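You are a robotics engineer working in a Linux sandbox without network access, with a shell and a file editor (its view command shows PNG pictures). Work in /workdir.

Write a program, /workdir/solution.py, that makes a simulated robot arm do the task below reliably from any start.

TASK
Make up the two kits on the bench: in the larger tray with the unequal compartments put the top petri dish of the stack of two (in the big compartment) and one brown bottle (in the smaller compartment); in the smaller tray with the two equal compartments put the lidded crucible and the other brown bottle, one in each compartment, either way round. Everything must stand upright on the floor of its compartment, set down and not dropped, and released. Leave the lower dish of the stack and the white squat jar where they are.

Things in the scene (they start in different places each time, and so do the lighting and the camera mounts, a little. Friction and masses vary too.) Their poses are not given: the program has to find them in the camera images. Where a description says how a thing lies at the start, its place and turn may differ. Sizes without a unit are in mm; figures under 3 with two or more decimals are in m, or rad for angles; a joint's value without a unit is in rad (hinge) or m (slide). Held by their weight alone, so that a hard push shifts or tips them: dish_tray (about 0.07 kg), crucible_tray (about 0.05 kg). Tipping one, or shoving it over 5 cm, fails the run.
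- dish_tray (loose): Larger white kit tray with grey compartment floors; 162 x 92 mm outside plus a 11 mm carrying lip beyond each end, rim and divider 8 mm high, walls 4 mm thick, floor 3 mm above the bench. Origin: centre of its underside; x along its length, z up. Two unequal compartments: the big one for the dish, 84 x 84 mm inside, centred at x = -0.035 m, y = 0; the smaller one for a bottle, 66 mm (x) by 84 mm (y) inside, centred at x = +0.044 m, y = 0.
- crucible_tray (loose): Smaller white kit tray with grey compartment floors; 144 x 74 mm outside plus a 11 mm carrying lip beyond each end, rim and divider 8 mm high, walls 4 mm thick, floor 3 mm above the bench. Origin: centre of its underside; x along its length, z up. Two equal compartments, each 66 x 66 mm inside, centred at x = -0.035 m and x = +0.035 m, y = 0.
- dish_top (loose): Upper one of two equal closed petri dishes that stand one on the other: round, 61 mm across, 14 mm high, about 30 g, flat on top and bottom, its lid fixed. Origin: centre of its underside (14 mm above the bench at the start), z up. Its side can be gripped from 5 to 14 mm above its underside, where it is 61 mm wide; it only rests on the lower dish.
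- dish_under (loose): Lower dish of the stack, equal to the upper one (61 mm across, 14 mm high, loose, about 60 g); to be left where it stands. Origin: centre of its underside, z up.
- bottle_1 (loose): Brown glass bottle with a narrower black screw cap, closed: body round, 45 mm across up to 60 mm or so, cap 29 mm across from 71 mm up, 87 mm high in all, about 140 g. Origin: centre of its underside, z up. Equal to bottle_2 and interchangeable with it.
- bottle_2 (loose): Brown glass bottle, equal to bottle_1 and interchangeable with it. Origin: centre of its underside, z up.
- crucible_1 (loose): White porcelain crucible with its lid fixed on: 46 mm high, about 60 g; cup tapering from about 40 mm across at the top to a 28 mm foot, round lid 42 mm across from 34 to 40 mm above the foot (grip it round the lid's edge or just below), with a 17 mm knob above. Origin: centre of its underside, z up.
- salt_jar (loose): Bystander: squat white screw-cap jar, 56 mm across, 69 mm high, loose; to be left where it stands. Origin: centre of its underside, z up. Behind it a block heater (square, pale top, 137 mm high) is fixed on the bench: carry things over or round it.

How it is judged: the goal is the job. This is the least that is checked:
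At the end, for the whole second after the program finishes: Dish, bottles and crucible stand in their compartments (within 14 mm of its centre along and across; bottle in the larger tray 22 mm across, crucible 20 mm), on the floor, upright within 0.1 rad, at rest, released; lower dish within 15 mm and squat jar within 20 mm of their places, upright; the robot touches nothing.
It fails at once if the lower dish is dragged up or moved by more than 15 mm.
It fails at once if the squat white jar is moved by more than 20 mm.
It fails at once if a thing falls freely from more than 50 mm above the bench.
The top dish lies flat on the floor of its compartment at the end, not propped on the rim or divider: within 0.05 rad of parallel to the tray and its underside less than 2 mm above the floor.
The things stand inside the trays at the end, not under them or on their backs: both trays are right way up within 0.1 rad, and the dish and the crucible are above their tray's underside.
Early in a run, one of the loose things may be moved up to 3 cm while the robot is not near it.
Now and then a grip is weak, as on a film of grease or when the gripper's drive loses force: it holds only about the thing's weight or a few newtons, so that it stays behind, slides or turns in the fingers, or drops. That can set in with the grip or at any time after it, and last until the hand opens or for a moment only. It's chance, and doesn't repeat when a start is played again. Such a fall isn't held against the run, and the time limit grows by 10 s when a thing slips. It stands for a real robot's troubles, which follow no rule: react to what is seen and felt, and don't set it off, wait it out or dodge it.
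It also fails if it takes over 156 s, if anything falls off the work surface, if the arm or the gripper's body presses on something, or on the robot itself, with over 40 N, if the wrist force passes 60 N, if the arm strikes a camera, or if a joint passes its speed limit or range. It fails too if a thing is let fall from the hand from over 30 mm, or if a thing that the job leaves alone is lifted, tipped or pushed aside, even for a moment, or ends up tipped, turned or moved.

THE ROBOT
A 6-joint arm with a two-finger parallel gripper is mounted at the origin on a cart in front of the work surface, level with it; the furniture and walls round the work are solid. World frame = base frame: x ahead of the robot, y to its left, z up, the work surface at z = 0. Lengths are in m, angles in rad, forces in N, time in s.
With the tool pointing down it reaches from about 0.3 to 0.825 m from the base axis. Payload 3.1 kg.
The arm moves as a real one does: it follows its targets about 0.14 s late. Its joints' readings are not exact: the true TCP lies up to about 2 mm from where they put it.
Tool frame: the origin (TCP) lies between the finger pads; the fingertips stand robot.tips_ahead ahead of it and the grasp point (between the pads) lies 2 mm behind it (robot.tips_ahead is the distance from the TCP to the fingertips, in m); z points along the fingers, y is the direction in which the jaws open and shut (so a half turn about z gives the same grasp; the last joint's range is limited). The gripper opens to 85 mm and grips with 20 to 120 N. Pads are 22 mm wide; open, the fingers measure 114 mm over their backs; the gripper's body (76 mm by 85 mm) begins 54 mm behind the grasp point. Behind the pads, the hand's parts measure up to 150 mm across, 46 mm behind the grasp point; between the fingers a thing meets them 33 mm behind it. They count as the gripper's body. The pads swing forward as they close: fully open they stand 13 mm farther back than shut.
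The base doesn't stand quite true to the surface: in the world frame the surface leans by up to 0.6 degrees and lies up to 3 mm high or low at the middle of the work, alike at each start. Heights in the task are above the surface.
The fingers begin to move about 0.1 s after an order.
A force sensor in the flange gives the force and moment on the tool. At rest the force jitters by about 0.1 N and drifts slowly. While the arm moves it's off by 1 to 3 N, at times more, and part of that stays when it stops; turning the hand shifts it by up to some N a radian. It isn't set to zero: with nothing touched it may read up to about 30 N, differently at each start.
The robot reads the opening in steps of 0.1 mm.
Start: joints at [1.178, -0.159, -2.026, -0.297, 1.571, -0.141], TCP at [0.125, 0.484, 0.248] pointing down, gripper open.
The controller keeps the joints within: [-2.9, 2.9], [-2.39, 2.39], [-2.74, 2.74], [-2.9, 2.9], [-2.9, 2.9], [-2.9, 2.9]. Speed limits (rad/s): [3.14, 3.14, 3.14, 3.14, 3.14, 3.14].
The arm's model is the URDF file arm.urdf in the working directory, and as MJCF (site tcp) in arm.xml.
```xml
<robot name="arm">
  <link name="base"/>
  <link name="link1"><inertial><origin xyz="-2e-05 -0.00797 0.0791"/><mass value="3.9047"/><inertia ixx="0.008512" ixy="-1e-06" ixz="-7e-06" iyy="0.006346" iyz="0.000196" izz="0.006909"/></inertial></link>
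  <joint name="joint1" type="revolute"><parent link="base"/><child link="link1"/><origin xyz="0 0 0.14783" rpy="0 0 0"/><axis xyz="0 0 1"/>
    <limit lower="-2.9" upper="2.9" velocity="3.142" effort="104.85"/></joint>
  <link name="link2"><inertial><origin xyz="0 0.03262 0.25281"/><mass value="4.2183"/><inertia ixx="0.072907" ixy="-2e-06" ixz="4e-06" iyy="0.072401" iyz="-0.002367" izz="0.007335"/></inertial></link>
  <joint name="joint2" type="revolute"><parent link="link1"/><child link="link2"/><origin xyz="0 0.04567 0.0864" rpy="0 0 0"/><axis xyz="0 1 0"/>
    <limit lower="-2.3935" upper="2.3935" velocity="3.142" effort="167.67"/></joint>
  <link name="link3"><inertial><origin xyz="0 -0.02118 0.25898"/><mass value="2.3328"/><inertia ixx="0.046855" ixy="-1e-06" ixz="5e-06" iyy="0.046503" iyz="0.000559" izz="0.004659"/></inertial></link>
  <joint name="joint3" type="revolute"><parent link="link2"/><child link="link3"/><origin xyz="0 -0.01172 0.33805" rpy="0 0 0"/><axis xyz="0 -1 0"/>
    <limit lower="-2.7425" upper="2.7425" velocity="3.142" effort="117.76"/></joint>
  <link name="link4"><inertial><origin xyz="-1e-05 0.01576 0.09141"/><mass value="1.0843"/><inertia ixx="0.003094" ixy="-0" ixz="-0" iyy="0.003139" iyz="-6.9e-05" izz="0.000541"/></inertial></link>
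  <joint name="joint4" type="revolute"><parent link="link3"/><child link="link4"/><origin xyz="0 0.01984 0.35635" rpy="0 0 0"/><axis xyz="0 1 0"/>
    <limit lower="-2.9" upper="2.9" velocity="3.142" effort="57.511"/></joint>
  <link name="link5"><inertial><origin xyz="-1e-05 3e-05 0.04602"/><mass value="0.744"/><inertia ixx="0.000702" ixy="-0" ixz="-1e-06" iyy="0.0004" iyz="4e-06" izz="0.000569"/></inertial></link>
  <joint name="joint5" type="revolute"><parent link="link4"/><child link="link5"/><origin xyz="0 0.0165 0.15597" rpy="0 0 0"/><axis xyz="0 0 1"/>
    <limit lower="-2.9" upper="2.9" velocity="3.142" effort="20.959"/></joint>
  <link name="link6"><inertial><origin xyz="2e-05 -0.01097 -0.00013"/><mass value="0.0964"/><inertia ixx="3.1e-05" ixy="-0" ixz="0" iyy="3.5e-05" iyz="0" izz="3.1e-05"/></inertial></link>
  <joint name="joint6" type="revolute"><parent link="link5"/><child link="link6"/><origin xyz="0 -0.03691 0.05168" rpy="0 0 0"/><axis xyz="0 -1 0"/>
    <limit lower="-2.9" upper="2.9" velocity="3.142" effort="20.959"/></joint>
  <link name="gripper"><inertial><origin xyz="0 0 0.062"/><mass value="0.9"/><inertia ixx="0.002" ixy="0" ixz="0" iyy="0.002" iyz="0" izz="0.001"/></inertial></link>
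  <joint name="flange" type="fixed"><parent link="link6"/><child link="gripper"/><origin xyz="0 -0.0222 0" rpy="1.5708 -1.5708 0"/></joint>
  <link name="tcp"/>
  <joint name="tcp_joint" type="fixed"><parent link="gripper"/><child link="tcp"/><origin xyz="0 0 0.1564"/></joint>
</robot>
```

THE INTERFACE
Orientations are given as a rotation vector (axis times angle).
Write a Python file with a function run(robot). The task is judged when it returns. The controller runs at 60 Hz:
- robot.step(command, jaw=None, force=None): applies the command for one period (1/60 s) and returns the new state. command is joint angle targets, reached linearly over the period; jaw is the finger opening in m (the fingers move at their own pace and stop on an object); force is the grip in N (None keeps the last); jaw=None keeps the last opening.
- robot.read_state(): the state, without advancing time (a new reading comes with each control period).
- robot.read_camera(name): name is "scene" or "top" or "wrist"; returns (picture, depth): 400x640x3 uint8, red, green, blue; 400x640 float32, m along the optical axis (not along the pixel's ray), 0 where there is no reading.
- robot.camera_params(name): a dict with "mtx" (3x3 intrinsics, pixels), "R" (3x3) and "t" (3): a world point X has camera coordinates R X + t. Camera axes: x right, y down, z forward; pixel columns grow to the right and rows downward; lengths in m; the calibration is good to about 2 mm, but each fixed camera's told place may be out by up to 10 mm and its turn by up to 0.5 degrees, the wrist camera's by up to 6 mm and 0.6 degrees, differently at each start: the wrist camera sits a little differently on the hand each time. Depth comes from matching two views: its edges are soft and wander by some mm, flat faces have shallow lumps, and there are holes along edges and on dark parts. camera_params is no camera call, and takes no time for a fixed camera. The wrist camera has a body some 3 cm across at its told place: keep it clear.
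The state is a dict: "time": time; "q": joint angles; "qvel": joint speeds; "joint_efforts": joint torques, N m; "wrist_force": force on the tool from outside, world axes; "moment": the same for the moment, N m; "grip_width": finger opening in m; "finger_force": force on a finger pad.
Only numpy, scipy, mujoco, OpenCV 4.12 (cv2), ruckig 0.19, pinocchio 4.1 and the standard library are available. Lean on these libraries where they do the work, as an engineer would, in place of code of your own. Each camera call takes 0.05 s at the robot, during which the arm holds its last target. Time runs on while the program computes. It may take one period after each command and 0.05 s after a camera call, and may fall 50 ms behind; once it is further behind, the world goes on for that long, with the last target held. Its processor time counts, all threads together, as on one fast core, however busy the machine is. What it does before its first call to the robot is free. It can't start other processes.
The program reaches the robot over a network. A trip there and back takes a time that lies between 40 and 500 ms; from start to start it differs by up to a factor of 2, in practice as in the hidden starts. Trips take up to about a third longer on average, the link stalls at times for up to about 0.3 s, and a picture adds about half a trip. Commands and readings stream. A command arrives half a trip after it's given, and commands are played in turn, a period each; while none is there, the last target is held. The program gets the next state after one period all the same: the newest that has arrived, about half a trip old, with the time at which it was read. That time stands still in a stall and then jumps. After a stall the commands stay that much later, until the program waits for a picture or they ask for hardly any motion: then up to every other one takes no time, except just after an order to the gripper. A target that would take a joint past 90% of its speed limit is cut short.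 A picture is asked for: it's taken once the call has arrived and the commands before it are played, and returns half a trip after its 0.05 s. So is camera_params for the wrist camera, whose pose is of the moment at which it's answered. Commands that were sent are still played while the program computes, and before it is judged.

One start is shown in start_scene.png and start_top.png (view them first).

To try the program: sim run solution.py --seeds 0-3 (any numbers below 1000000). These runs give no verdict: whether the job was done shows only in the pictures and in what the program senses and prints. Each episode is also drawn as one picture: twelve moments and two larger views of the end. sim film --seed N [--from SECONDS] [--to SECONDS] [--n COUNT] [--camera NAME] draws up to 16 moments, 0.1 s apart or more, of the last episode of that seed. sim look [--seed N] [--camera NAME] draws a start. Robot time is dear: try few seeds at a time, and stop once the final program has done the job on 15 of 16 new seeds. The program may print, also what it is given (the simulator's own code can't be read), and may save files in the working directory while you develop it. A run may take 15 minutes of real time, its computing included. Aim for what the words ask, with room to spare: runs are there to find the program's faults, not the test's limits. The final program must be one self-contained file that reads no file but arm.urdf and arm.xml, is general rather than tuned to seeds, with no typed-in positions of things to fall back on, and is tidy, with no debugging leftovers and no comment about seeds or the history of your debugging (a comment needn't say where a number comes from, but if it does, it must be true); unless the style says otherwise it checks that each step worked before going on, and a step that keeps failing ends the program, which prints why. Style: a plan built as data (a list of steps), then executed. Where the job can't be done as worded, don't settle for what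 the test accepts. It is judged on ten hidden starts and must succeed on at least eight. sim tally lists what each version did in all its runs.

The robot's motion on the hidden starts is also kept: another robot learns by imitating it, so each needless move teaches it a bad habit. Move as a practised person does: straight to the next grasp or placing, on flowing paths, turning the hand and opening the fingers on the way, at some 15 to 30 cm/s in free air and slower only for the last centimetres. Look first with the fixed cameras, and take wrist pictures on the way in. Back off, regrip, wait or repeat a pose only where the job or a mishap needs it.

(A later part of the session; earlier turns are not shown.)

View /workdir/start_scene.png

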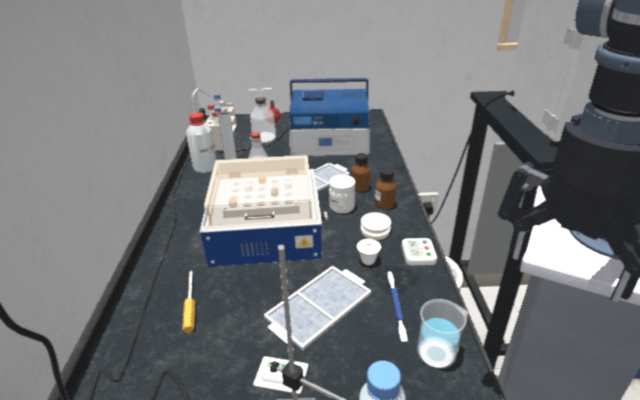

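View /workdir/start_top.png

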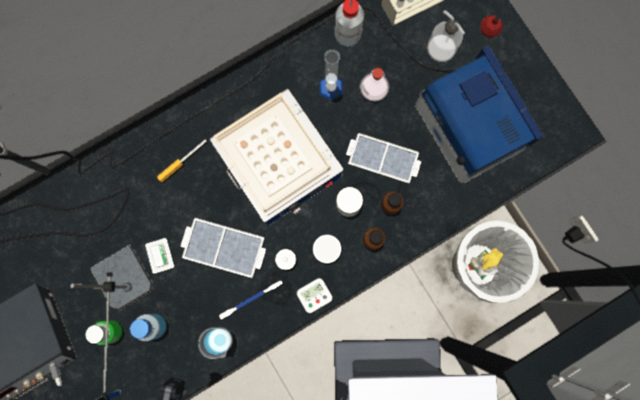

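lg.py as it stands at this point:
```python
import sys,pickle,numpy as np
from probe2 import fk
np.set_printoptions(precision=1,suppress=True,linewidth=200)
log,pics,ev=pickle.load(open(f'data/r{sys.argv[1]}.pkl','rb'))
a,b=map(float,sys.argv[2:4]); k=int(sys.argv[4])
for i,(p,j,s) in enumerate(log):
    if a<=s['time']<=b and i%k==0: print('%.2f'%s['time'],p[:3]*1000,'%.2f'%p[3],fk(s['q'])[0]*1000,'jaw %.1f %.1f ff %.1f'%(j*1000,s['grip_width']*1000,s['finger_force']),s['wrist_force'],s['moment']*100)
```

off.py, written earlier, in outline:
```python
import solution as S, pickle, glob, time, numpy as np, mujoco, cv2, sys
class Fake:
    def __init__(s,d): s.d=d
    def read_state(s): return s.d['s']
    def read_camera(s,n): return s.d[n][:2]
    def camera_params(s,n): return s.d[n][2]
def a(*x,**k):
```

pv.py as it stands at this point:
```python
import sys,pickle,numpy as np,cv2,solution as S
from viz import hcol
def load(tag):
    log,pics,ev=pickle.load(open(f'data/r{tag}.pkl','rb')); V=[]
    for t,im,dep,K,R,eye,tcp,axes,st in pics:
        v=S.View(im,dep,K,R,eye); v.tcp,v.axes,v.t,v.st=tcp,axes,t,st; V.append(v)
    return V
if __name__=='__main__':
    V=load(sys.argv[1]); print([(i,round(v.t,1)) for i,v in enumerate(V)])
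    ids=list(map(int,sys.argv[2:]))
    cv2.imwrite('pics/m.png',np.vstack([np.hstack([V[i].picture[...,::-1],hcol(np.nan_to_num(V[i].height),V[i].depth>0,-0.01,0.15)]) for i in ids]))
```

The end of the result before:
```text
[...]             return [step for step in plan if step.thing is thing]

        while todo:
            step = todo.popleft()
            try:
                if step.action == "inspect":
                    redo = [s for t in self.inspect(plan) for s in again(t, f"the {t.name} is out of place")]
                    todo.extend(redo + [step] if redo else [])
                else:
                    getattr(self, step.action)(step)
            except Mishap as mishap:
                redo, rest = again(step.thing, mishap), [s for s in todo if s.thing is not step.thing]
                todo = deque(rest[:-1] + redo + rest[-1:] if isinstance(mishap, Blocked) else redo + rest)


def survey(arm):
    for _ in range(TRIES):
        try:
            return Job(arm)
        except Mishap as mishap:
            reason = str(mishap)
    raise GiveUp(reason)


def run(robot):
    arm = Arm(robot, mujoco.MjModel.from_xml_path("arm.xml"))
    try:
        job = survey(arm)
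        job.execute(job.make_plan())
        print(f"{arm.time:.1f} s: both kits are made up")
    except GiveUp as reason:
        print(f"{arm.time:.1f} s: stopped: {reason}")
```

```bash
cd /workdir; python lg.py 807604625 19.5 20.6 6 | cut -c1-125;python lg.py 807604625 23.8 26.2 6 | cut -c1-125; python - <<'E'
from off import *
from pv import load
np.set_printoptions(precision=3,suppress=True,linewidth=200)
V=load('807604625'); arm=S.Arm(Fake(pickle.load(open(glob.glob('data/p*32216.pkl')[0],'rb'))),M); j=S.Job(arm)
xy=np.array([0.5144,0.2413]); c=j.clutter.cells(xy); sl=np.s_[c[0]-6:c[0]+8,c[1]-7:c[1]+8]
print((j.clutter.grid[sl]*1000).astype(int))
for v in V[2:9]: j.clutter.sharpen(v)
print((j.clutter.grid[sl]*1000).astype(int))
for v in V[9:11]: print(v.t,v.find_load(S.CRUCIBLE,0.0363),v.tcp)
E
sim film --seed 112 --from 24.4 --to 26.6 --n 12 --camera wrist
```

```text
19.57 [514.4 241.3  33.3] 0.75 [515.9 237.5  33.8] jaw 30.0 53.0 ff 0.0 [ 23.7  -3.9 -14.4] [ 15.5 -27.6  71.9]
19.68 [514.4 241.3  33.3] 0.75 [515.6 239.   34.1] jaw 30.0 38.9 ff 26.0 [ 23.7  -4.  -11.4] [ 19.6 -33.   71.4]
19.77 [514.4 241.3  33.4] 0.75 [515.5 239.8  34.1] jaw 30.0 38.7 ff 25.1 [ 23.4  -4.  -12.3] [ 17.  -41.1  66.1]
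19.88 [514.4 241.3  35.6] 0.75 [515.5 240.   34.1] jaw 30.0 38.7 ff 25.2 [ 23.3  -3.9 -11.2] [ 24.3 -37.9  70.1]
19.98 [514.4 241.3  45.1] 0.75 [515.5 240.1  34.1] jaw 30.0 38.7 ff 25.2 [ 23.7  -4.9 -10.5] [ 10.  -52.3  63.1]
20.07 [514.4 241.3  62.1] 0.75 [515.2 240.6  34.1] jaw 30.0 38.7 ff 25.2 [ 23.8  -4.7 -10.8] [ 15.5 -52.6  63.4]
20.18 [514.4 241.3  81.8] 0.75 [514.8 241.1  36.8] jaw 30.0 38.7 ff 25.2 [ 22.7  -2.5 -16. ] [ 16.2 -23.1  68.6]
20.27 [514.4 241.3 101.6] 0.75 [514.  240.4  46.5] jaw 30.0 38.7 ff 26.1 [ 24.1  -7.9 -25. ] [-99.2   7.9  51.5]
20.38 [514.4 241.3 121.3] 0.75 [514.2 240.4  63.9] jaw 30.0 38.7 ff 25.8 [ 21.6 -11.  -19.7] [-152.8   29.5   39.3]
20.48 [514.4 241.3 141.1] 0.75 [515.3 242.6  86. ] jaw 30.0 38.7 ff 25.8 [ 23.8  -4.8 -14.5] [ 11.2 -33.4  67.5]
20.57 [514.4 241.3 160.7] 0.75 [514.3 244.9 106.2] jaw 30.0 38.7 ff 25.8 [ 23.   -3.  -14.8] [ 19.2 -26.5  70.8]
24.07 [507.5 489.4 133.9] 0.75 [507.2 489.  134.7] jaw 30.0 38.7 ff 25.8 [ 23.5  -3.7 -14.9] [ 17.  -23.8  71.3]
24.17 [511.4 493.2 128.5] 0.75 [507.2 489.  134.9] jaw 30.0 38.7 ff 25.8 [ 23.5  -3.7 -15.1] [ 17.4 -25.9  71.4]
24.27 [516.  497.7 115.5] 0.75 [507.2 489.  134.9] jaw 30.0 38.7 ff 25.8 [ 23.6  -3.5 -14.8] [ 16.2 -24.6  72.9]
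24.36 [517.6 499.3  99.7] 0.75 [509.3 490.9 136.6] jaw 30.0 38.7 ff 25.8 [ 23.   -3.3 -13.5] [ 19.5 -23.7  68.9]
24.47 [517.6 499.3  83.8] 0.75 [514.7 495.2 129.6] jaw 30.0 38.7 ff 25.8 [ 22.6  -3.2 -13.4] [ 17.3 -23.4  66.5]
24.56 [517.6 499.3  67.9] 0.75 [518.2 497.6 116.9] jaw 30.0 38.7 ff 25.8 [ 24.4  -3.7 -14. ] [ 18.1 -28.4  69.8]
24.66 [517.6 499.3  52.5] 0.75 [519.2 498.3 100.3] jaw 30.0 38.7 ff 25.8 [ 22.5  -2.9 -14.2] [ 17.6 -23.1  69. ]
24.77 [517.6 499.3  41.7] 0.75 [519.7 498.7  83.1] jaw 30.0 38.7 ff 25.8 [ 22.9  -3.1 -14.2] [ 17.6 -24.8  70.5]
24.86 [517.6 499.3  38.5] 0.75 [520.1 499.   69. ] jaw 30.0 38.7 ff 25.8 [ 23.2  -4.2 -14.9] [ 16.8 -24.8  70.1]
24.97 [517.6 499.3  38. ] 0.75 [520.  498.9  53.3] jaw 30.0 38.7 ff 25.8 [ 23.5  -4.4 -14.5] [ 12.3 -23.9  70.7]
25.07 [517.6 499.3  37.1] 0.75 [519.7 498.7  44.4] jaw 30.0 38.7 ff 25.8 [ 23.3  -3.8 -14.3] [ 14.7 -25.1  68.9]
25.17 [517.6 499.3  36.2] 0.75 [519.2 498.4  40.6] jaw 30.0 38.7 ff 25.8 [ 23.   -3.8 -15.3] [ 14.2 -22.9  70.2]
25.27 [517.6 499.3  35.6] 0.75 [519.2 498.5  39.2] jaw 30.0 38.7 ff 25.8 [ 23.   -3.7 -15. ] [ 16.  -23.8  69.1]
25.37 [517.6 499.3  35.2] 0.75 [518.8 499.1  38.1] jaw 30.0 38.7 ff 25.8 [ 22.6  -3.2 -14.5] [ 17.1 -23.8  67.8]
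25.47 [517.6 499.3  34.8] 0.75 [518.4 499.2  36.9] jaw 30.0 38.7 ff 25.8 [ 22.8  -3.3 -14. ] [ 17.1 -25.6  68.5]
25.57 [517.6 499.3  34.4] 0.75 [518.3 499.4  36.5] jaw 30.0 38.7 ff 25.8 [ 23.4  -3.7 -13.3] [ 18.6 -34.8  67. ]
25.67 [517.6 499.3  36.3] 0.75 [518.4 499.5  36.2] jaw 51.7 38.7 ff 25.9 [ 23.5  -3.3 -12.8] [ 21.4 -41.2  65.8]
25.77 [517.6 499.3  36.3] 0.75 [518.5 499.6  36.1] jaw 51.7 38.7 ff 25.9 [ 23.5  -3.4 -12.1] [ 29.3 -48.1  67.3]
25.87 [517.6 499.3  36.3] 0.75 [518.5 499.6  36. ] jaw 51.7 38.7 ff 25.9 [ 23.8  -3.  -11.6] [ 30.5 -51.5  68.2]
25.97 [517.6 499.3  36.3] 0.75 [518.1 499.6  35.3] jaw 51.7 50.5 ff 0.0 [ 22.4  -3.9 -14.4] [ 13.9 -23.3  69. ]
[[  0   0   0   0   0   0   0   0   0   0   0   0   0   0   0]
 [  0   0   0   0   0   0   0   0   0   0   0   0   0   0   0]
 [  0   0   0   0   0   0   0   0   0   0   0   0   0   0   0]
 [  0   0   0   0   0   0   0   0   0   0   0   0   0   0   0]
 [  0   0   0   0   0   0   0   0   0   0   0   0   0   0   0]
 [  0   0   0   0   0   0   0   0   0   0   0   0   0  26   0]
 [  0   0   0   0   0   0   0   0   0   0   0   0  64  63  53]
 [  0   0   0   0   0   0   0   0   0   0   0  66  78  79  81]
 [  0   0   0   0   0   0   0   0   0   0  47  81  87  91  91]
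 [  0   0   0   0   0   0   0   0   0   0  86  92  94  98 100]
 [  0   0   0   0   0   0   0   0  16  89  94  98 105 129 133]
 [  0   0   0   0   0   0   0  70  91  96 101 128 133 134 136]
 [  0   0   0   0   0  61  86  92  95 124 130 136 137 135 135]
 [  0   0   0   0  83  90 100 112 124 136 137 138 139 137 135]]
[[  0   0   0   0   0   0   0   0   0   0   0   0   0   0   0]
 [  0   0   0   0   0   0   0   0   0   0   0   0   0   0   0]
 [  0   0   0   0   0   0   0   0   0   0   0   0   0   0   0]
 [  0   0   0   0   0   0   0   0   0   0   0   1   1   0   1]
 [  0   0   0   0   0   0   0   0   0   0   1   1   1   0   1]
 [  0   0   0   0   0   0   0   0   0  38   0  61   1   0   1]
 [  0   0   0   0   0   0   0   0  41  61  65  66  64   0  91]
 [  0   0   0   0   0   0   0   0  40  59  65  66  90  91  97]
 [  0   0   0   0   0   0  16  39  39  41  66  88  95  97 119]
 [  0   0   0   0   0  38  38  39  38  47  86  97  97 136 137]
 [  0   0   0   0   0  35  36  36  34  89  96 121 137 137 137]
 [  0   0   1   0   1   0   0  70  91  94 138 138 138 138 138]
 [  0   2   1   1   0  61  86  92 130 138 138 138 138 138 138]
 [  1   0   1   0  83  90 100 137 138 138 138 138 139 138 138]]
22.8333 Disc(xy=array([0.504, 0.492]), height=0.08106276392936707, slope=array([-0.362, -0.475]), score=1.0) [0.504 0.492 0.074]
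23.9167 Disc(xy=array([0.507, 0.489]), height=0.14056552946567535, slope=array([-0.365, -0.478]), score=1.0) [0.507 0.489 0.134]
picture: /workdir/pics/part_2_112.png
```

```bash
cd /workdir && wc -l solution.py && sed -n 1,620p solution.py
```

```bash
cd /workdir && sed -n 620,1250p solution.py
```

```text
1362 solution.py
"""Make up two lab kits: a petri dish and a bottle in one tray, a crucible and a bottle in the other.

The top camera gives the layout, from which a plan (a list of steps) is built. Each step then
takes a wrist picture on its way in, acts on what that shows, and checks the result.
A hand pose is (x, y, z, yaw, pitch) of the TCP; pitch 0 points the fingers straight down.
"""
import itertools
from collections import Counter, deque
from dataclasses import dataclass
from functools import cache, cached_property

import cv2
import mujoco
import numpy as np
import ruckig
from scipy.optimize import least_squares
from scipy.spatial.transform import Rotation

cv2.setNumThreads(1)

DT = 1 / 60
GRIP_FORCE = 25.0
SQUEEZE = 0.012        # the jaws are ordered this much narrower than the thing
JAW_PLAY = 0.018       # ... and this much wider on the way down to it
FLOOR = 0.003          # tray floor above the bench
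RIM = 0.008
CARRY_HEIGHT = 0.040   # underside of a carried thing above the bench
HOVER_GAP = 0.030      # fingertips above a thing for the picture before the grasp
MARGIN = 0.015         # kept round everything in free moves
NUDGE = 0.030          # how far a thing may be moved behind the robot's back ...
EARLY = 15.0           # ... until about this time
TURN_ON_THE_WAY = 0.08  # what turning the hand costs, in metres of travel a radian
TURN_ON_THE_SPOT = 0.35
TIGHT = 0.010          # with less room than this ...
LEANS = (0.2, -0.2, 0.36, -0.36)   # ... the hand may lean away from what is in its way
TRIES = 4


class Mishap(Exception):
    """A step did not work; the thing's steps may be tried again."""


class Blocked(Mishap):
    """A thing cannot be reached until others have been taken away."""


class GiveUp(Exception):
    """The job cannot go on."""


class OutOfReach(GiveUp):
    pass


# ---------------------------------------------------------------- the things

@dataclass(frozen=True)
class Shape:
    face: float        # height of the round top face
    radius: float      # its radius, which is also where it is gripped
    tips: float        # height of the fingertips in the grasp
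    solid: tuple       # (radius, top) of the cylinders that enclose it
    outline: tuple = ()  # (radius, height) corners of its side, by which it is found when fallen ...
    holds: tuple = ()    # ... and the (radius, height) places at which it can then be gripped
    brown: bool = False

    @property
    def height(self):
        return max(top for _, top in self.solid)

    @property
    def girth(self):
        return max(radius for radius, _ in self.solid)


BOTTLE = Shape(0.087, 0.0145, 0.069, ((0.0225, 0.066), (0.0145, 0.087)), brown=True,
               outline=((0.0225, 0), (0.0225, 0.058), (0.013, 0.069), (0.0145, 0.072), (0.0145, 0.087)),
               holds=((0.0225, 0.045), (0.0225, 0.053), (0.0225, 0.036)))
CRUCIBLE = Shape(0.038, 0.021, 0.021, ((0.021, 0.046),),
                 outline=((0.013, 0), (0.0205, 0.035), (0.008, 0.040), (0.004, 0.046)),
                 holds=((0.021, 0.034),))
DISH = Shape(0.0143, 0.0305, 0.0065, ((0.0305, 0.014),))
JAR = Shape(0.069, 0.028, 0.0, ((0.028, 0.069),))


@dataclass(eq=False)
class Thing:
    name: str
    shape: Shape
    xy: np.ndarray
    base: float = 0.0      # underside above the bench
    bench: float = 0.0     # world height of the bench under it
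    seen: float = -np.inf  # when the wrist camera last saw it

    def cylinders(self, xy=None, base=None, slack=0.0):
        """Rows of (x, y, radius, top above the bench)."""
        xy = self.xy if xy is None else xy
        base = self.base if base is None else base
        return np.array([[*xy, r + slack, base + top] for r, top in self.shape.solid])


@dataclass(eq=False)
class Tray:
    name: str
    size: tuple            # outside length and width
    divider: float         # along the tray's x
    xy: np.ndarray = None
    yaw: float = 0.0

    @property
    def axes(self):
        return np.array([heading(self.yaw), heading(self.yaw + np.pi / 2)])

    def cylinders(self):
        """The rim, as rows of (x, y, radius, top above the bench)."""
        corners = np.array([(1, 1), (1, -1), (-1, -1), (-1, 1), (1, 1)]) * self.size / 2
        xy = np.linspace(corners[:-1], corners[1:], 20).reshape(-1, 2) @ self.axes + self.xy
        return np.column_stack([xy, np.full((len(xy), 2), (0.002, RIM))])


@dataclass(frozen=True)
class Slot:
    tray: Tray
    along: float

    @property
    def xy(self):
        return self.tray.xy + self.along * heading(self.tray.yaw)


@dataclass(frozen=True)
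class Step:
    action: str
    thing: Thing = None
    slot: Slot = None


def heading(angle):
    return np.array([np.cos(angle), np.sin(angle)])


def distance(a, b):
    return float(np.linalg.norm(np.subtract(a, b)))


# ---------------------------------------------------------------- seeing

@dataclass
class Disc:
    xy: np.ndarray
    height: float          # above the bench
    slope: np.ndarray      # of the face: dz/dx, dz/dy
    score: float

    @property
    def tilt(self):
        """The slope, if it is more than noise or a domed lid would make it."""
        return self.slope * (np.linalg.norm(self.slope) > 0.13)


@dataclass
class TrayFit:
    xy: np.ndarray
    yaw: float
    score: float
    rival: float           # the best score of any other place

    @property
    def sure(self):
        return self.score > 0.17 and self.rival < 0.8 * self.score


@dataclass
class Fallen:
    foot: np.ndarray       # centre of the underside: x, y, height above the bench
    azimuth: float         # of the axis from there to the top
    elevation: float

    @property
    def axis(self):
        return np.r_[np.cos(self.elevation) * heading(self.azimuth), np.sin(self.elevation)]


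def fit_fallen(shape, points):
    """The pose in which a thing's side passes through the points, if there is one."""
    corners = np.array([(0, 0), *shape.outline, (0, shape.height)])
    starts, sides = corners[:-1], np.diff(corners, axis=0)

    def pose(p):
        fallen = Fallen(p[:3], *p[3:])
        fallen.foot = p[:3] - fallen.axis * shape.height / 2
        return fallen

    def misses(p):
        fallen = pose(p)
        along = (points - fallen.foot) @ fallen.axis
        out = np.linalg.norm(np.cross(points - fallen.foot, fallen.axis), axis=1)
        offsets = np.column_stack([out, along])[:, None] - starts
        share = np.clip((offsets * sides).sum(2) / (sides ** 2).sum(1), 0, 1)
        return np.linalg.norm(offsets - share[..., None] * sides, axis=2).min(1)

    centre = np.r_[points[:, :2].mean(0), np.percentile(points[:, 2], 95) - 0.9 * shape.girth]
    fits = [least_squares(misses, np.r_[centre, azimuth, 0.05], x_scale=[0.01] * 3 + [0.3] * 2,
                          loss="soft_l1", f_scale=0.001, max_nfev=25)
            for azimuth in np.arange(8) * np.pi / 4]
    best = min(fits, key=lambda fit: fit.cost)
    fits_well = np.percentile(best.fun, 80) < 0.0018 and -0.5 < best.x[4] < 0.9
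    return pose(best.x) if fits_well else None


class View:
    """One colour and depth picture, with every pixel's height above the bench."""

    def __init__(self, picture, depth, mtx, rotation, eye, tcp=None, axes=None):
        self.picture, self.depth, self.mtx = picture, depth, mtx
        self.rotation, self.eye = rotation, eye   # camera axes and place in the world
        self.tcp, self.axes = tcp, axes           # the same of the tool, for a wrist picture
        self.grey = cv2.cvtColor(picture, cv2.COLOR_RGB2GRAY)
        rays = (rotation @ np.linalg.inv(mtx)).astype(np.float32)
        u = np.arange(depth.shape[1], dtype=np.float32)
        v = np.arange(depth.shape[0], dtype=np.float32)[:, None]
        reading = np.where(depth > 0, depth, np.float32(np.nan))
        self.x, self.y, self.z = ((r[0] * u + (r[1] * v + r[2])) * reading + np.float32(e)
                                  for r, e in zip(rays, eye))
        self.plane = self._fit_bench()
        a, b, c = self.plane.astype(np.float32)
        self.height = self.z - (a * self.x + b * self.y + c)

    def _fit_bench(self):
        x, y, z, grey = (a[::6, ::6].ravel() for a in (self.x, self.y, self.z, self.grey))
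        low = np.abs(z) < 0.03
        if low.sum() < 100:
            raise Mishap("the bench is not in the picture")
        dark = low & (grey <= np.percentile(grey[low], 60))
        design, z = np.column_stack([x[dark], y[dark], np.ones(dark.sum())]), z[dark]
        error = z - np.median(z)
        for _ in range(5):
            keep = np.abs(error) <= 2.5 * np.median(np.abs(error))
            plane = np.linalg.lstsq(design[keep], z[keep], rcond=None)[0]
            error = z - design @ plane
        return plane

    def bench_at(self, xy):
        return float(self.plane @ [*xy, 1.0])

    def project(self, points):
        pixels = (points - self.eye) @ self.rotation @ self.mtx.T
        return pixels[..., :2] / pixels[..., 2:]

    def shows(self, xy, height):
        u, v = self.project(np.array([*xy, self.bench_at(xy) + height]))
        return 0 < u < self.depth.shape[1] and 0 < v < self.depth.shape[0]

    def overhead(self, image, centre, half, cell, height, fill=0.0):
        """The image as it falls on a level above the bench: columns along x, rows along y."""
        n = int(round(half / cell))
        corner = np.asarray(centre) - n * cell
        frame = np.column_stack([[cell, 0, cell * self.plane[0]], [0, cell, cell * self.plane[1]],
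                                 np.array([*corner, self.bench_at(corner) + height]) - self.eye])
        return cv2.warpPerspective(image, self.mtx @ self.rotation.T @ frame, (2 * n + 1,) * 2,
                                   flags=cv2.INTER_LINEAR | cv2.WARP_INVERSE_MAP, borderValue=fill)

    @cached_property
    def white(self):
        least = self.picture.min(2)
        return (least > 0.45 * np.percentile(least[::4, ::4], 99)) & (least > 0.8 * self.grey)

    @cached_property
    def brown(self):
        """Pixels on a brown ring or inside it: a bottle and its cap from above."""
        red, green, blue = cv2.split(self.picture.astype(np.float32))
        ring = (red > 1.25 * green) & (red < 3 * green) & (green > 1.15 * blue) & (self.grey < 140)
        size = int(0.04 * self.mtx[0, 0] / self.eye[2]) | 1
        return cv2.morphologyEx(ring.astype(np.uint8), cv2.MORPH_CLOSE, np.ones((size, size))) > 0

    def match_disc(self, vote, radius, height, near, reach, cell):
        """Best (score, xy) of a disc of +1 votes ringed by -1 votes, on a level above the bench."""
        outer = radius + max(0.005, 3 * cell)
        n, m = int(np.ceil(outer / cell)), int(np.ceil(reach / cell))
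        votes = self.overhead(vote, near, (n + m) * cell, cell, height)
        r = cell * np.hypot(*np.mgrid[-n:n + 1, -n:n + 1])
        inside, around = (cv2.matchTemplate(votes, (k / k.sum()).astype(np.float32), cv2.TM_CCORR)
                          for k in (r <= radius, (r > radius) & (r <= outer)))
        score = np.where((inside > 0.3) & (around < -0.2), (inside - around) / 2, 0)
        row, column = np.unravel_index(score.argmax(), score.shape)
        rows, columns = np.nonzero(score > score.max() - 0.03)
        peak = np.hypot(rows - row, columns - column) * cell < 0.006
        return float(score.max()), near + cell * (np.array([columns[peak].mean(), rows[peak].mean()]) - m)

    def face_at(self, xy, radius, pixels, score):
        """The Disc that these pixels form round a place, if the match was good enough."""
        dx, dy, h = self.x[pixels] - xy[0], self.y[pixels] - xy[1], self.height[pixels]
        face = np.hypot(dx, dy) < 0.75 * radius
        if score < 0.45 or face.sum() < 10:
            return None
        design = np.column_stack([dx[face], dy[face], np.ones(face.sum())])
        slope = np.linalg.lstsq(design, h[face], rcond=None)[0][:2]
        return Disc(xy, float(np.median(h[face])), slope, score)

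    def find_disc(self, radius, height, near, reach, band, cell=0.001, mask=True):
        """The best round face of this radius within `band` of a height and `reach` of a place."""
        level = (np.abs(self.height - height) < band) & mask
        vote = level.astype(np.float32) - (self.height <= height - band)
        known = (self.depth > 0).astype(np.float32)
        vote += (1 - known) * cv2.blur(vote, (7, 7)) / (cv2.blur(known, (7, 7)) + 0.1)
        score, xy = self.match_disc(vote, radius, height, near, reach, cell)
        return self.face_at(xy, radius, level, score)

    def find_from_afar(self, shape, base, near, reach, others=()):
        """A standing thing in a top picture: colour gives its outline, the soft depth only its kind."""
        mask = (self.brown if shape.brown else self.white) & ~(self.height < base + 0.3 * shape.face)
        for other in others:
            mask &= ~(np.hypot(self.x - other.xy[0], self.y - other.xy[1]) < other.shape.girth + 0.004)
        top = base + shape.face
        outline, band = (base + 0.045, 0.06) if shape.brown else (top, 0.014)
        vote = np.where(mask, ~(np.abs(self.height - top) > band), -1).astype(np.float32)
        score, xy = self.match_disc(vote, shape.girth, outline, near, reach, 0.002)
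        disc = self.face_at(xy, shape.radius, mask, score)
        return disc if disc and abs(disc.height - top) < 0.2 * shape.face + 0.007 else None

    def find_top(self, shape, base, near, reach, doubt=0.007):
        """A thing's top face in a wrist picture: first its height, then its exact outline."""
        rough = self.find_disc(shape.radius, base + shape.face, near, reach, doubt, cell=0.002)
        return rough and (self.find_disc(shape.radius, rough.height, rough.xy, 0.008, 0.004) or rough)

    def find_load(self, shape, hang):
        """The top face of the thing between the fingers; it may have slid down a little."""
        axis = self.tcp[:2]
        due = self.tcp[2] - hang + shape.face - self.bench_at(axis)
        level = np.abs(self.height - due + 0.007) < 0.016
        face = self.face_at(axis, shape.radius, level, 1.0)
        return face and (self.find_disc(shape.radius, face.height, axis, 0.012, 0.004) or face)

    def rim_image(self):
        """Log brightness of what lies low on the bench, in which a shadow is only an offset."""
        covered = cv2.dilate((self.height > 0.02).astype(np.uint8), np.ones((3, 3)))
        return np.where(covered > 0, np.float32(np.nan), np.log(self.grey + np.float32(10)))

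    def match_tray(self, rims, tray, near, reach, yaws, cell):
        """The best fit of a tray's white rim and divider near a place."""
        length, width = (np.array(tray.size) - 0.004) / 2
        n, m = int(np.ceil((np.hypot(length, width) + 0.006) / cell)), int(np.ceil(reach / cell))
        image = self.overhead(rims, near, (n + m) * cell, cell, RIM, fill=np.nan)
        valid = np.isfinite(image)
        image = np.where(valid, image, np.float32(10))
        brush = cv2.getStructuringElement(cv2.MORPH_ELLIPSE, (int(0.009 / cell) | 1,) * 2)
< truncated lines 348-351 >
...np.array([[[-length, y], [length, y]] for y in (-width, width)] +
                         [[[x, -width], [x, width]] for x in (-length, tray.divider, length)])
        scores = []
        for yaw in yaws:
            turn = np.array([heading(yaw), heading(yaw + np.pi / 2)])
            drawing = np.zeros((2 * n + 1,) * 2, np.uint8)
            cv2.polylines(drawing, np.rint((lines @ turn / cell + n) * 16).astype(np.int32), False,
                          255, 1, cv2.LINE_AA, 4)
            kernel = cv2.GaussianBlur(drawing.astype(np.float32), (0, 0), 0.0013 / cell)
            scores.append(cv2.matchTemplate(ridge, kernel / kernel.sum(), cv2.TM_CCORR))
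        scores = np.array(scores)
        turn, row, column = np.unravel_index(scores.argmax(), scores.shape)
        rows, columns = np.indices(scores.shape[1:])
        rival = scores[:, np.hypot(rows - row, columns - column) * cell > 0.012].max(initial=0)
        return TrayFit(near + cell * (np.array([column, row]) - m), yaws[turn], scores.max(), rival)

    def find_tray(self, tray, near, yaw, reach, turn=0.3):
        rims = self.rim_image()
        rough = self.match_tray(rims, tray, near, reach, yaw + np.arange(-turn, turn + 0.01, 0.05), 0.002)
        fit = self.match_tray(rims, tray, rough.xy, 0.004, rough.yaw + np.linspace(-0.03, 0.03, 5), 0.001)
        fit.rival = rough.rival * fit.score / max(rough.score, 0.01)
        return fit

    def tray_candidates(self):
        """(centre, yaw) of the pale, flat patches of about a tray's size, in the light or in shade."""
        flat = np.abs(cv2.blur(np.nan_to_num(self.height, nan=0.0), (3, 3)) - 0.004) < 0.012
        brush = cv2.getStructuringElement(cv2.MORPH_ELLIPSE, (15, 15))
        pixel, found = self.eye[2] / self.mtx[0, 0], []
        for contrast in (2.3, 1.6):
            pale = (flat & (self.grey > contrast * np.median(self.grey[flat]))).astype(np.uint8)
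            count, labels, stats, _ = cv2.connectedComponentsWithStats(cv2.morphologyEx(pale, cv2.MORPH_OPEN, brush))
            for label in range(1, count):
                if not 0.005 < stats[label, cv2.CC_STAT_AREA] * pixel ** 2 < 0.025:
                    continue
                patch = (labels == label) & (self.depth > 0)
                points = np.column_stack([self.x[patch], self.y[patch]]).astype(float)
                centre, axis = points.mean(0), np.linalg.eigh(np.cov(points.T))[1][:, 1]
                if 0.3 < np.linalg.norm(centre) < 0.83 and all(distance(centre, xy) > 0.006 for xy, _ in found):
                    found.append((centre, np.arctan2(axis[1], axis[0])))
        return found


def finger_offset(view, opening, tips):
    """How far (tool axes) the wrist camera sees the fingers from where they are.

    The marks are each pad's inner face, its grey side and the end of that side, which lies
    3.8 mm short of where the fingertip touches.
    """
    tcp, axes, near = view.tcp, view.axes, (view.depth > 0) & (view.depth < 0.2)
    points = (np.column_stack([view.x[near], view.y[near], view.z[near]]) - tcp) @ axes
    colour = view.picture.astype(np.float32)
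    zs = tips + np.arange(-0.018, 0.014, 0.0001)
    found = []
    for side in (1, -1):
        x, y, z = (points * [1, side, 1]).T
        pad = (np.abs(x) < 0.025) & (np.abs(y - opening / 2 - 0.003) < 0.014) & \
              (np.abs(z - tips + 0.016) < 0.008)
        if pad.sum() < 100:
            raise Mishap("the wrist camera does not show the fingers")
        x, y = x[pad], y[pad]
        edge = np.median(x[np.abs(x - np.percentile(x, 85)) < 0.001])
        face = np.median(y[(np.abs(edge - x - 0.0105) < 0.0055) & (y < np.percentile(y, 10) + 0.003)])
        strip = side * (face + np.array([[0.0035], [0.0045], [0.0055]]))
        strip = np.stack(np.broadcast_arrays(edge, strip, zs), -1) @ axes.T + tcp
        pixels = view.project(strip).astype(np.float32)
        gap = cv2.remap(view.depth, pixels, None, cv2.INTER_NEAREST) - (strip - view.eye) @ view.rotation[:, 2]
        rough = zs[(np.abs(gap) < 0.003).mean(0) > 0.5].max(initial=zs[0]) + 0.001
        along = cv2.remap(colour, pixels, None, cv2.INTER_LINEAR).mean(0)
        change = np.linalg.norm(along[8:] - along[:-8], axis=1) * (np.abs(zs[4:-4] - rough) < 0.0035)
        end = zs[4:-4][change >= 0.6 * change.max()].mean() if change.max() > 12 else rough
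        found.append([edge - 0.0107, side * (face - opening / 2), end - (tips - 0.0038)])
    offset = np.mean(found, axis=0)
    if not (distance(*found) < 0.004 and np.linalg.norm(offset) < 0.011):
        raise Mishap("the fingers' marks in the wrist picture do not agree")
    return offset


def find_trays(top):
    """The larger and the smaller tray in a top picture."""
    trays = Tray("larger tray", (0.162, 0.092), 0.009), Tray("smaller tray", (0.144, 0.074), 0.0)
    candidates = top.tray_candidates()
    for tray in trays:
        turns = (0, np.pi) if tray.divider else (0,)
        fits = [top.find_tray(tray, xy, yaw + turn, 0.014, 0.15) for xy, yaw in candidates for turn in turns]
        fit = max(fits, key=lambda fit: fit.score, default=None)
        if fit is None or fit.score < 0.17:
            raise Mishap(f"the {tray.name} was not found")
        tray.xy, tray.yaw = fit.xy, fit.yaw
    return trays


def find_things(top, middle):
    """The jar, the top dish, the crucible and the two bottles in a top picture."""
    things = []
    for name, shape, base in (("jar", JAR, 0.0), ("dish", DISH, DISH.face), ("crucible", CRUCIBLE, 0.0),
                              ("first bottle", BOTTLE, 0.0), ("second bottle", BOTTLE, 0.0)):
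        disc = top.find_from_afar(shape, base, middle, 0.42, things)
        if disc is None:
            raise Mishap(f"the {name} was not found")
        things.append(Thing(name, shape, disc.xy, base))
    return things


def camera_shift(top, wrist):
    """The level shift that lays the bench as the top camera sees it on the wrist camera's view."""
    cell, half, reach = 0.002, 0.3, 0.036

    def marks(view, half):
        flat = np.where(np.abs(view.height) < 0.02, np.log(view.grey + np.float32(20)), np.float32(np.nan))
        image = view.overhead(flat, wrist.eye[:2], half, cell, 0.003, fill=np.nan)
        valid = np.isfinite(image).astype(np.float32)
        image = np.nan_to_num(image)
        around = cv2.blur(image, (15, 15)) / (cv2.blur(valid, (15, 15)) + 1e-3)
        return cv2.GaussianBlur(valid * (image - around), (0, 0), 1.0)

    match = cv2.matchTemplate(marks(top, half + reach), marks(wrist, half), cv2.TM_CCORR)
    return reach - cell * np.array(cv2.minMaxLoc(match)[3])


# ---------------------------------------------------------------- room for the hand

class Clutter:
    """A height map of what stands fixed on the bench, and of the distance to the bench's edge."""

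    SIZE, CELL = 170, 0.006

    def __init__(self, top, middle, things, hand):
        self.corner = middle - self.CELL * self.SIZE / 2
        self.centres = self.corner + self.CELL * (np.indices((self.SIZE,) * 2).transpose(1, 2, 0) + 0.5)
        grid = self.highest(top.x, top.y, cv2.medianBlur(np.nan_to_num(top.height, nan=-1.0), 3))
        drop = cv2.morphologyEx((grid < -0.03).astype(np.uint8), cv2.MORPH_OPEN, np.ones((9, 9)))
        self.edge_distances = self.CELL * cv2.distanceTransform(1 - drop, cv2.DIST_L2, 3)
        grid[(np.linalg.norm(self.centres - hand, axis=2) < 0.13) & (grid > 0.12)] = 0
        for xy, radius in [(hand, 0.07)] + [(t.xy, t.shape.girth + 0.016) for t in things]:
            grid[np.linalg.norm(self.centres - xy, axis=2) < radius] = 0
        self.grid = np.where(grid > 0.015, grid, 0)
        self.ceiling = cv2.dilate(self.grid, np.ones((5, 5)))
        self.update_cylinders()

    def highest(self, x, y, height):
        """The highest reading over each cell; -inf where there is none."""
        i, j = (np.floor((a - c) / self.CELL) for a, c in zip((x, y), self.corner))
        ok = (i >= 0) & (i < self.SIZE) & (j >= 0) & (j < self.SIZE) & np.isfinite(height)
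        grid = np.full(self.SIZE ** 2, -np.inf, np.float32)
        np.maximum.at(grid, (i[ok] * self.SIZE + j[ok]).astype(int), height[ok])
        return grid.reshape(self.SIZE, self.SIZE)

    def sharpen(self, view):
        """Redraw the outlines that the top camera blurred: level faces set a cell, walls only raise it."""
        x, y, z, height, depth = (a[::2, ::2] for a in (view.x, view.y, view.z, view.height, view.depth))
        step, climb = (cv2.morphologyEx(a, cv2.MORPH_GRADIENT, np.ones((3, 3)))
                       for a in (depth, np.nan_to_num(height)))
        in_tool = (np.stack([x, y, z], -1) - view.tcp) @ view.axes
        firm = (step < 0.02) & ((in_tool[..., 2] > 0.025) | (np.abs(in_tool[..., 0]) > 0.04))
        level, wall = (self.highest(x[k], y[k], height[k])
                       for k in (firm & (climb < 0.003), firm & (climb >= 0.003) & (height > 0.012)))
        grid = np.where(np.isfinite(level) & ~np.isfinite(wall), level, self.grid)
        self.grid = np.clip(np.maximum.reduce([grid, level, wall]), 0, self.ceiling)
        self.update_cylinders()

    def update_cylinders(self):
        outline = self.grid - cv2.erode(self.grid, np.ones((3, 3))) > 0.012
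        keep = (self.grid > 0.015) & (outline | (np.indices(self.grid.shape) % 3 == 0).all(0))
        self.cylinders = np.column_stack([self.centres[keep], np.full(keep.sum(), 0.004), self.grid[keep]])

    def cells(self, xy):
        cells = np.clip((xy - self.corner) / self.CELL, 0, self.SIZE - 1).astype(int)
        return cells[..., 0], cells[..., 1]

    def edge_distance(self, xy):
        return self.edge_distances[self.cells(xy)]


def pad_retreat(opening):
    """How far the pads stand back from their shut place: they swing on 57 mm links."""
    link, shut = 0.057, -0.105
    return link * (np.cos(shut) - np.sqrt(1 - (opening / 2 / link + np.sin(shut)) ** 2))


def hand_parts(opening, tips):
    """Rows of (x from, x to, |y| from, |y| to, from, to behind the TCP), in tool axes."""
    w = opening / 2
    return np.array([(-0.011, 0.011, w, w + 0.008, -tips, 0.007 - tips),                   # pads
                     (-0.012, 0.012, w, w + 0.0145, 0.007 - tips, 0.040 - tips),           # finger backs
                     (-0.014, 0.014, 0.0, w + 0.033, 0.040 - tips, 0.058 - tips),          # finger links
                     (-0.020, 0.020, 0.0, max(w + 0.033, 0.064), 0.058 - tips, 0.085),     # knuckles
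                     (-0.038, 0.038, 0.0, 0.043, 0.056, 0.165),                            # body
                     (0.038, 0.100, 0.0, 0.027, 0.104, 0.150),                             # camera
                     (-0.090, 0.090, 0.0, 0.090, 0.170, 0.200)])                           # wrist


def hand_boxes(opening, tips, pitch=0.0):
    """Upright boxes round the hand: (x centre, x half, |y| centre, |y| half, underside above the TCP)."""
    boxes = []
    for x0, x1, y0, y1, low, high in hand_parts(opening, tips):
        for levels in itertools.pairwise(np.linspace(low, high, 2 + int(abs(pitch) * (high - low) / 0.012))):
            x, back = np.array(list(itertools.product((x0, x1), levels))).T
            level, up = x * np.cos(pitch) - back * np.sin(pitch), back * np.cos(pitch) + x * np.sin(pitch)
            boxes.append([level.mean(), np.ptp(level) / 2, (y0 + y1) / 2, (y1 - y0) / 2, up.min()])
    return np.array(boxes)


def side_gaps(boxes, xy, yaw, cylinders):
    """Level distance from each box to each cylinder, for each hand place: [place, box, cylinder]."""
    xy, yaw, cylinders, boxes = (np.asarray(a, np.float32) for a in (xy, yaw, cylinders, boxes))
    dx, dy = cylinders[:, 0] - xy[..., :1], cylinders[:, 1] - xy[..., 1:]
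    c, s = np.cos(yaw)[:, None], np.sin(yaw)[:, None]
    x, y = (c * dx + s * dy)[:, None], np.abs(s * dx - c * dy)[:, None]
    x = np.maximum(np.abs(x - boxes[:, 0:1]) - boxes[:, 1:2], 0)
    y = np.maximum(np.abs(y - boxes[:, 2:3]) - boxes[:, 3:4], 0)
    return np.sqrt(x * x + y * y) - cylinders[:, 2]


def close_to(cylinders, points, reach):
    gaps = np.linalg.norm(cylinders[:, None, :2] - np.reshape(points, (-1, 2)), axis=2).min(1)
    return cylinders[gaps - cylinders[:, 2] < reach]


def clearances(boxes, xy, height, yaws, cylinders):
    """For each yaw, the hand's least distance from the cylinders with its TCP at this height."""
    cylinders = close_to(cylinders, xy, np.abs(boxes[:, :2]).sum(1).max() + 0.03)
    above = boxes[:, 4:] + height - cylinders[:, 3]
    gaps = np.maximum(side_gaps(boxes, xy, yaws, cylinders), above)
    return gaps.min(axis=(1, 2), initial=0.05)


def crowding(clearance):
    """What a tight fit costs, in metres of travel."""
    return 1.5 * np.maximum(1 - clearance / 0.022, 0) ** 2


def safe_heights(boxes, xy, yaw, cylinders, load=None):
    """The lowest TCP height that keeps the hand, and its load (radius, hang), clear at each place."""
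    need = np.zeros(len(xy))
    for box in boxes:
        near = cylinders[cylinders[:, 3] + MARGIN - box[4] > 0]
        hit = side_gaps(box[None], xy, yaw, near)[:, 0] < MARGIN
        need = np.maximum(need, (hit * (near[:, 3] + MARGIN - box[4])).max(1, initial=0))
    if load:
        hit = side_gaps(np.zeros((1, 4)), xy, yaw, cylinders)[:, 0] < load[0] + MARGIN
        need = np.maximum(need, (hit * cylinders[:, 3]).max(1, initial=RIM) + MARGIN + load[1])
    return need


def ramp(length, speed, acceleration=0.9, jerk=6.0):
    """Progress from 0 to 1 of a jerk-limited move, one value a period."""
    if length < 1e-5:
        return np.ones(1)
    request, motion = ruckig.InputParameter(1), ruckig.Trajectory(1)
    request.current_position, request.target_position = [0.0], [length]
    request.max_velocity, request.max_acceleration, request.max_jerk = [speed], [acceleration], [jerk]
    ruckig.Ruckig(1).calculate(request, motion)
    times = np.linspace(0, motion.duration, int(motion.duration / DT) + 2)[1:]
    return np.array([motion.at_time(t)[0][0] for t in times]) / length


def straight(start, goal, speed):
    """The poses of a straight move."""
    length = max(distance(start[:3], goal[:3]), 0.16 * np.abs(goal - start)[3:].max())
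    return start + ramp(length, speed)[:, None] * (goal - start)


def blend(route, need, start_z, goal_z, speed):
    """Poses that rise, cross and descend in one flow, as overlapped as the needed heights allow."""
    lengths = np.maximum(np.linalg.norm(np.diff(route[:, :2], axis=0), axis=1),
                         0.16 * np.abs(np.diff(route[:, 3:], axis=0)).max(1))
    marks = np.r_[0, np.cumsum(lengths + 1e-9)]
    along = ramp(marks[-1], speed) * marks[-1]
    across = np.column_stack([np.interp(along, marks, column) for column in route.T])
    need = np.interp(along, marks, np.maximum.reduce([need, np.r_[need[1:], 0], np.r_[0, need[:-1]]]))
    left, to_go = along > 0.002, along < marks[-1] - 0.001
```

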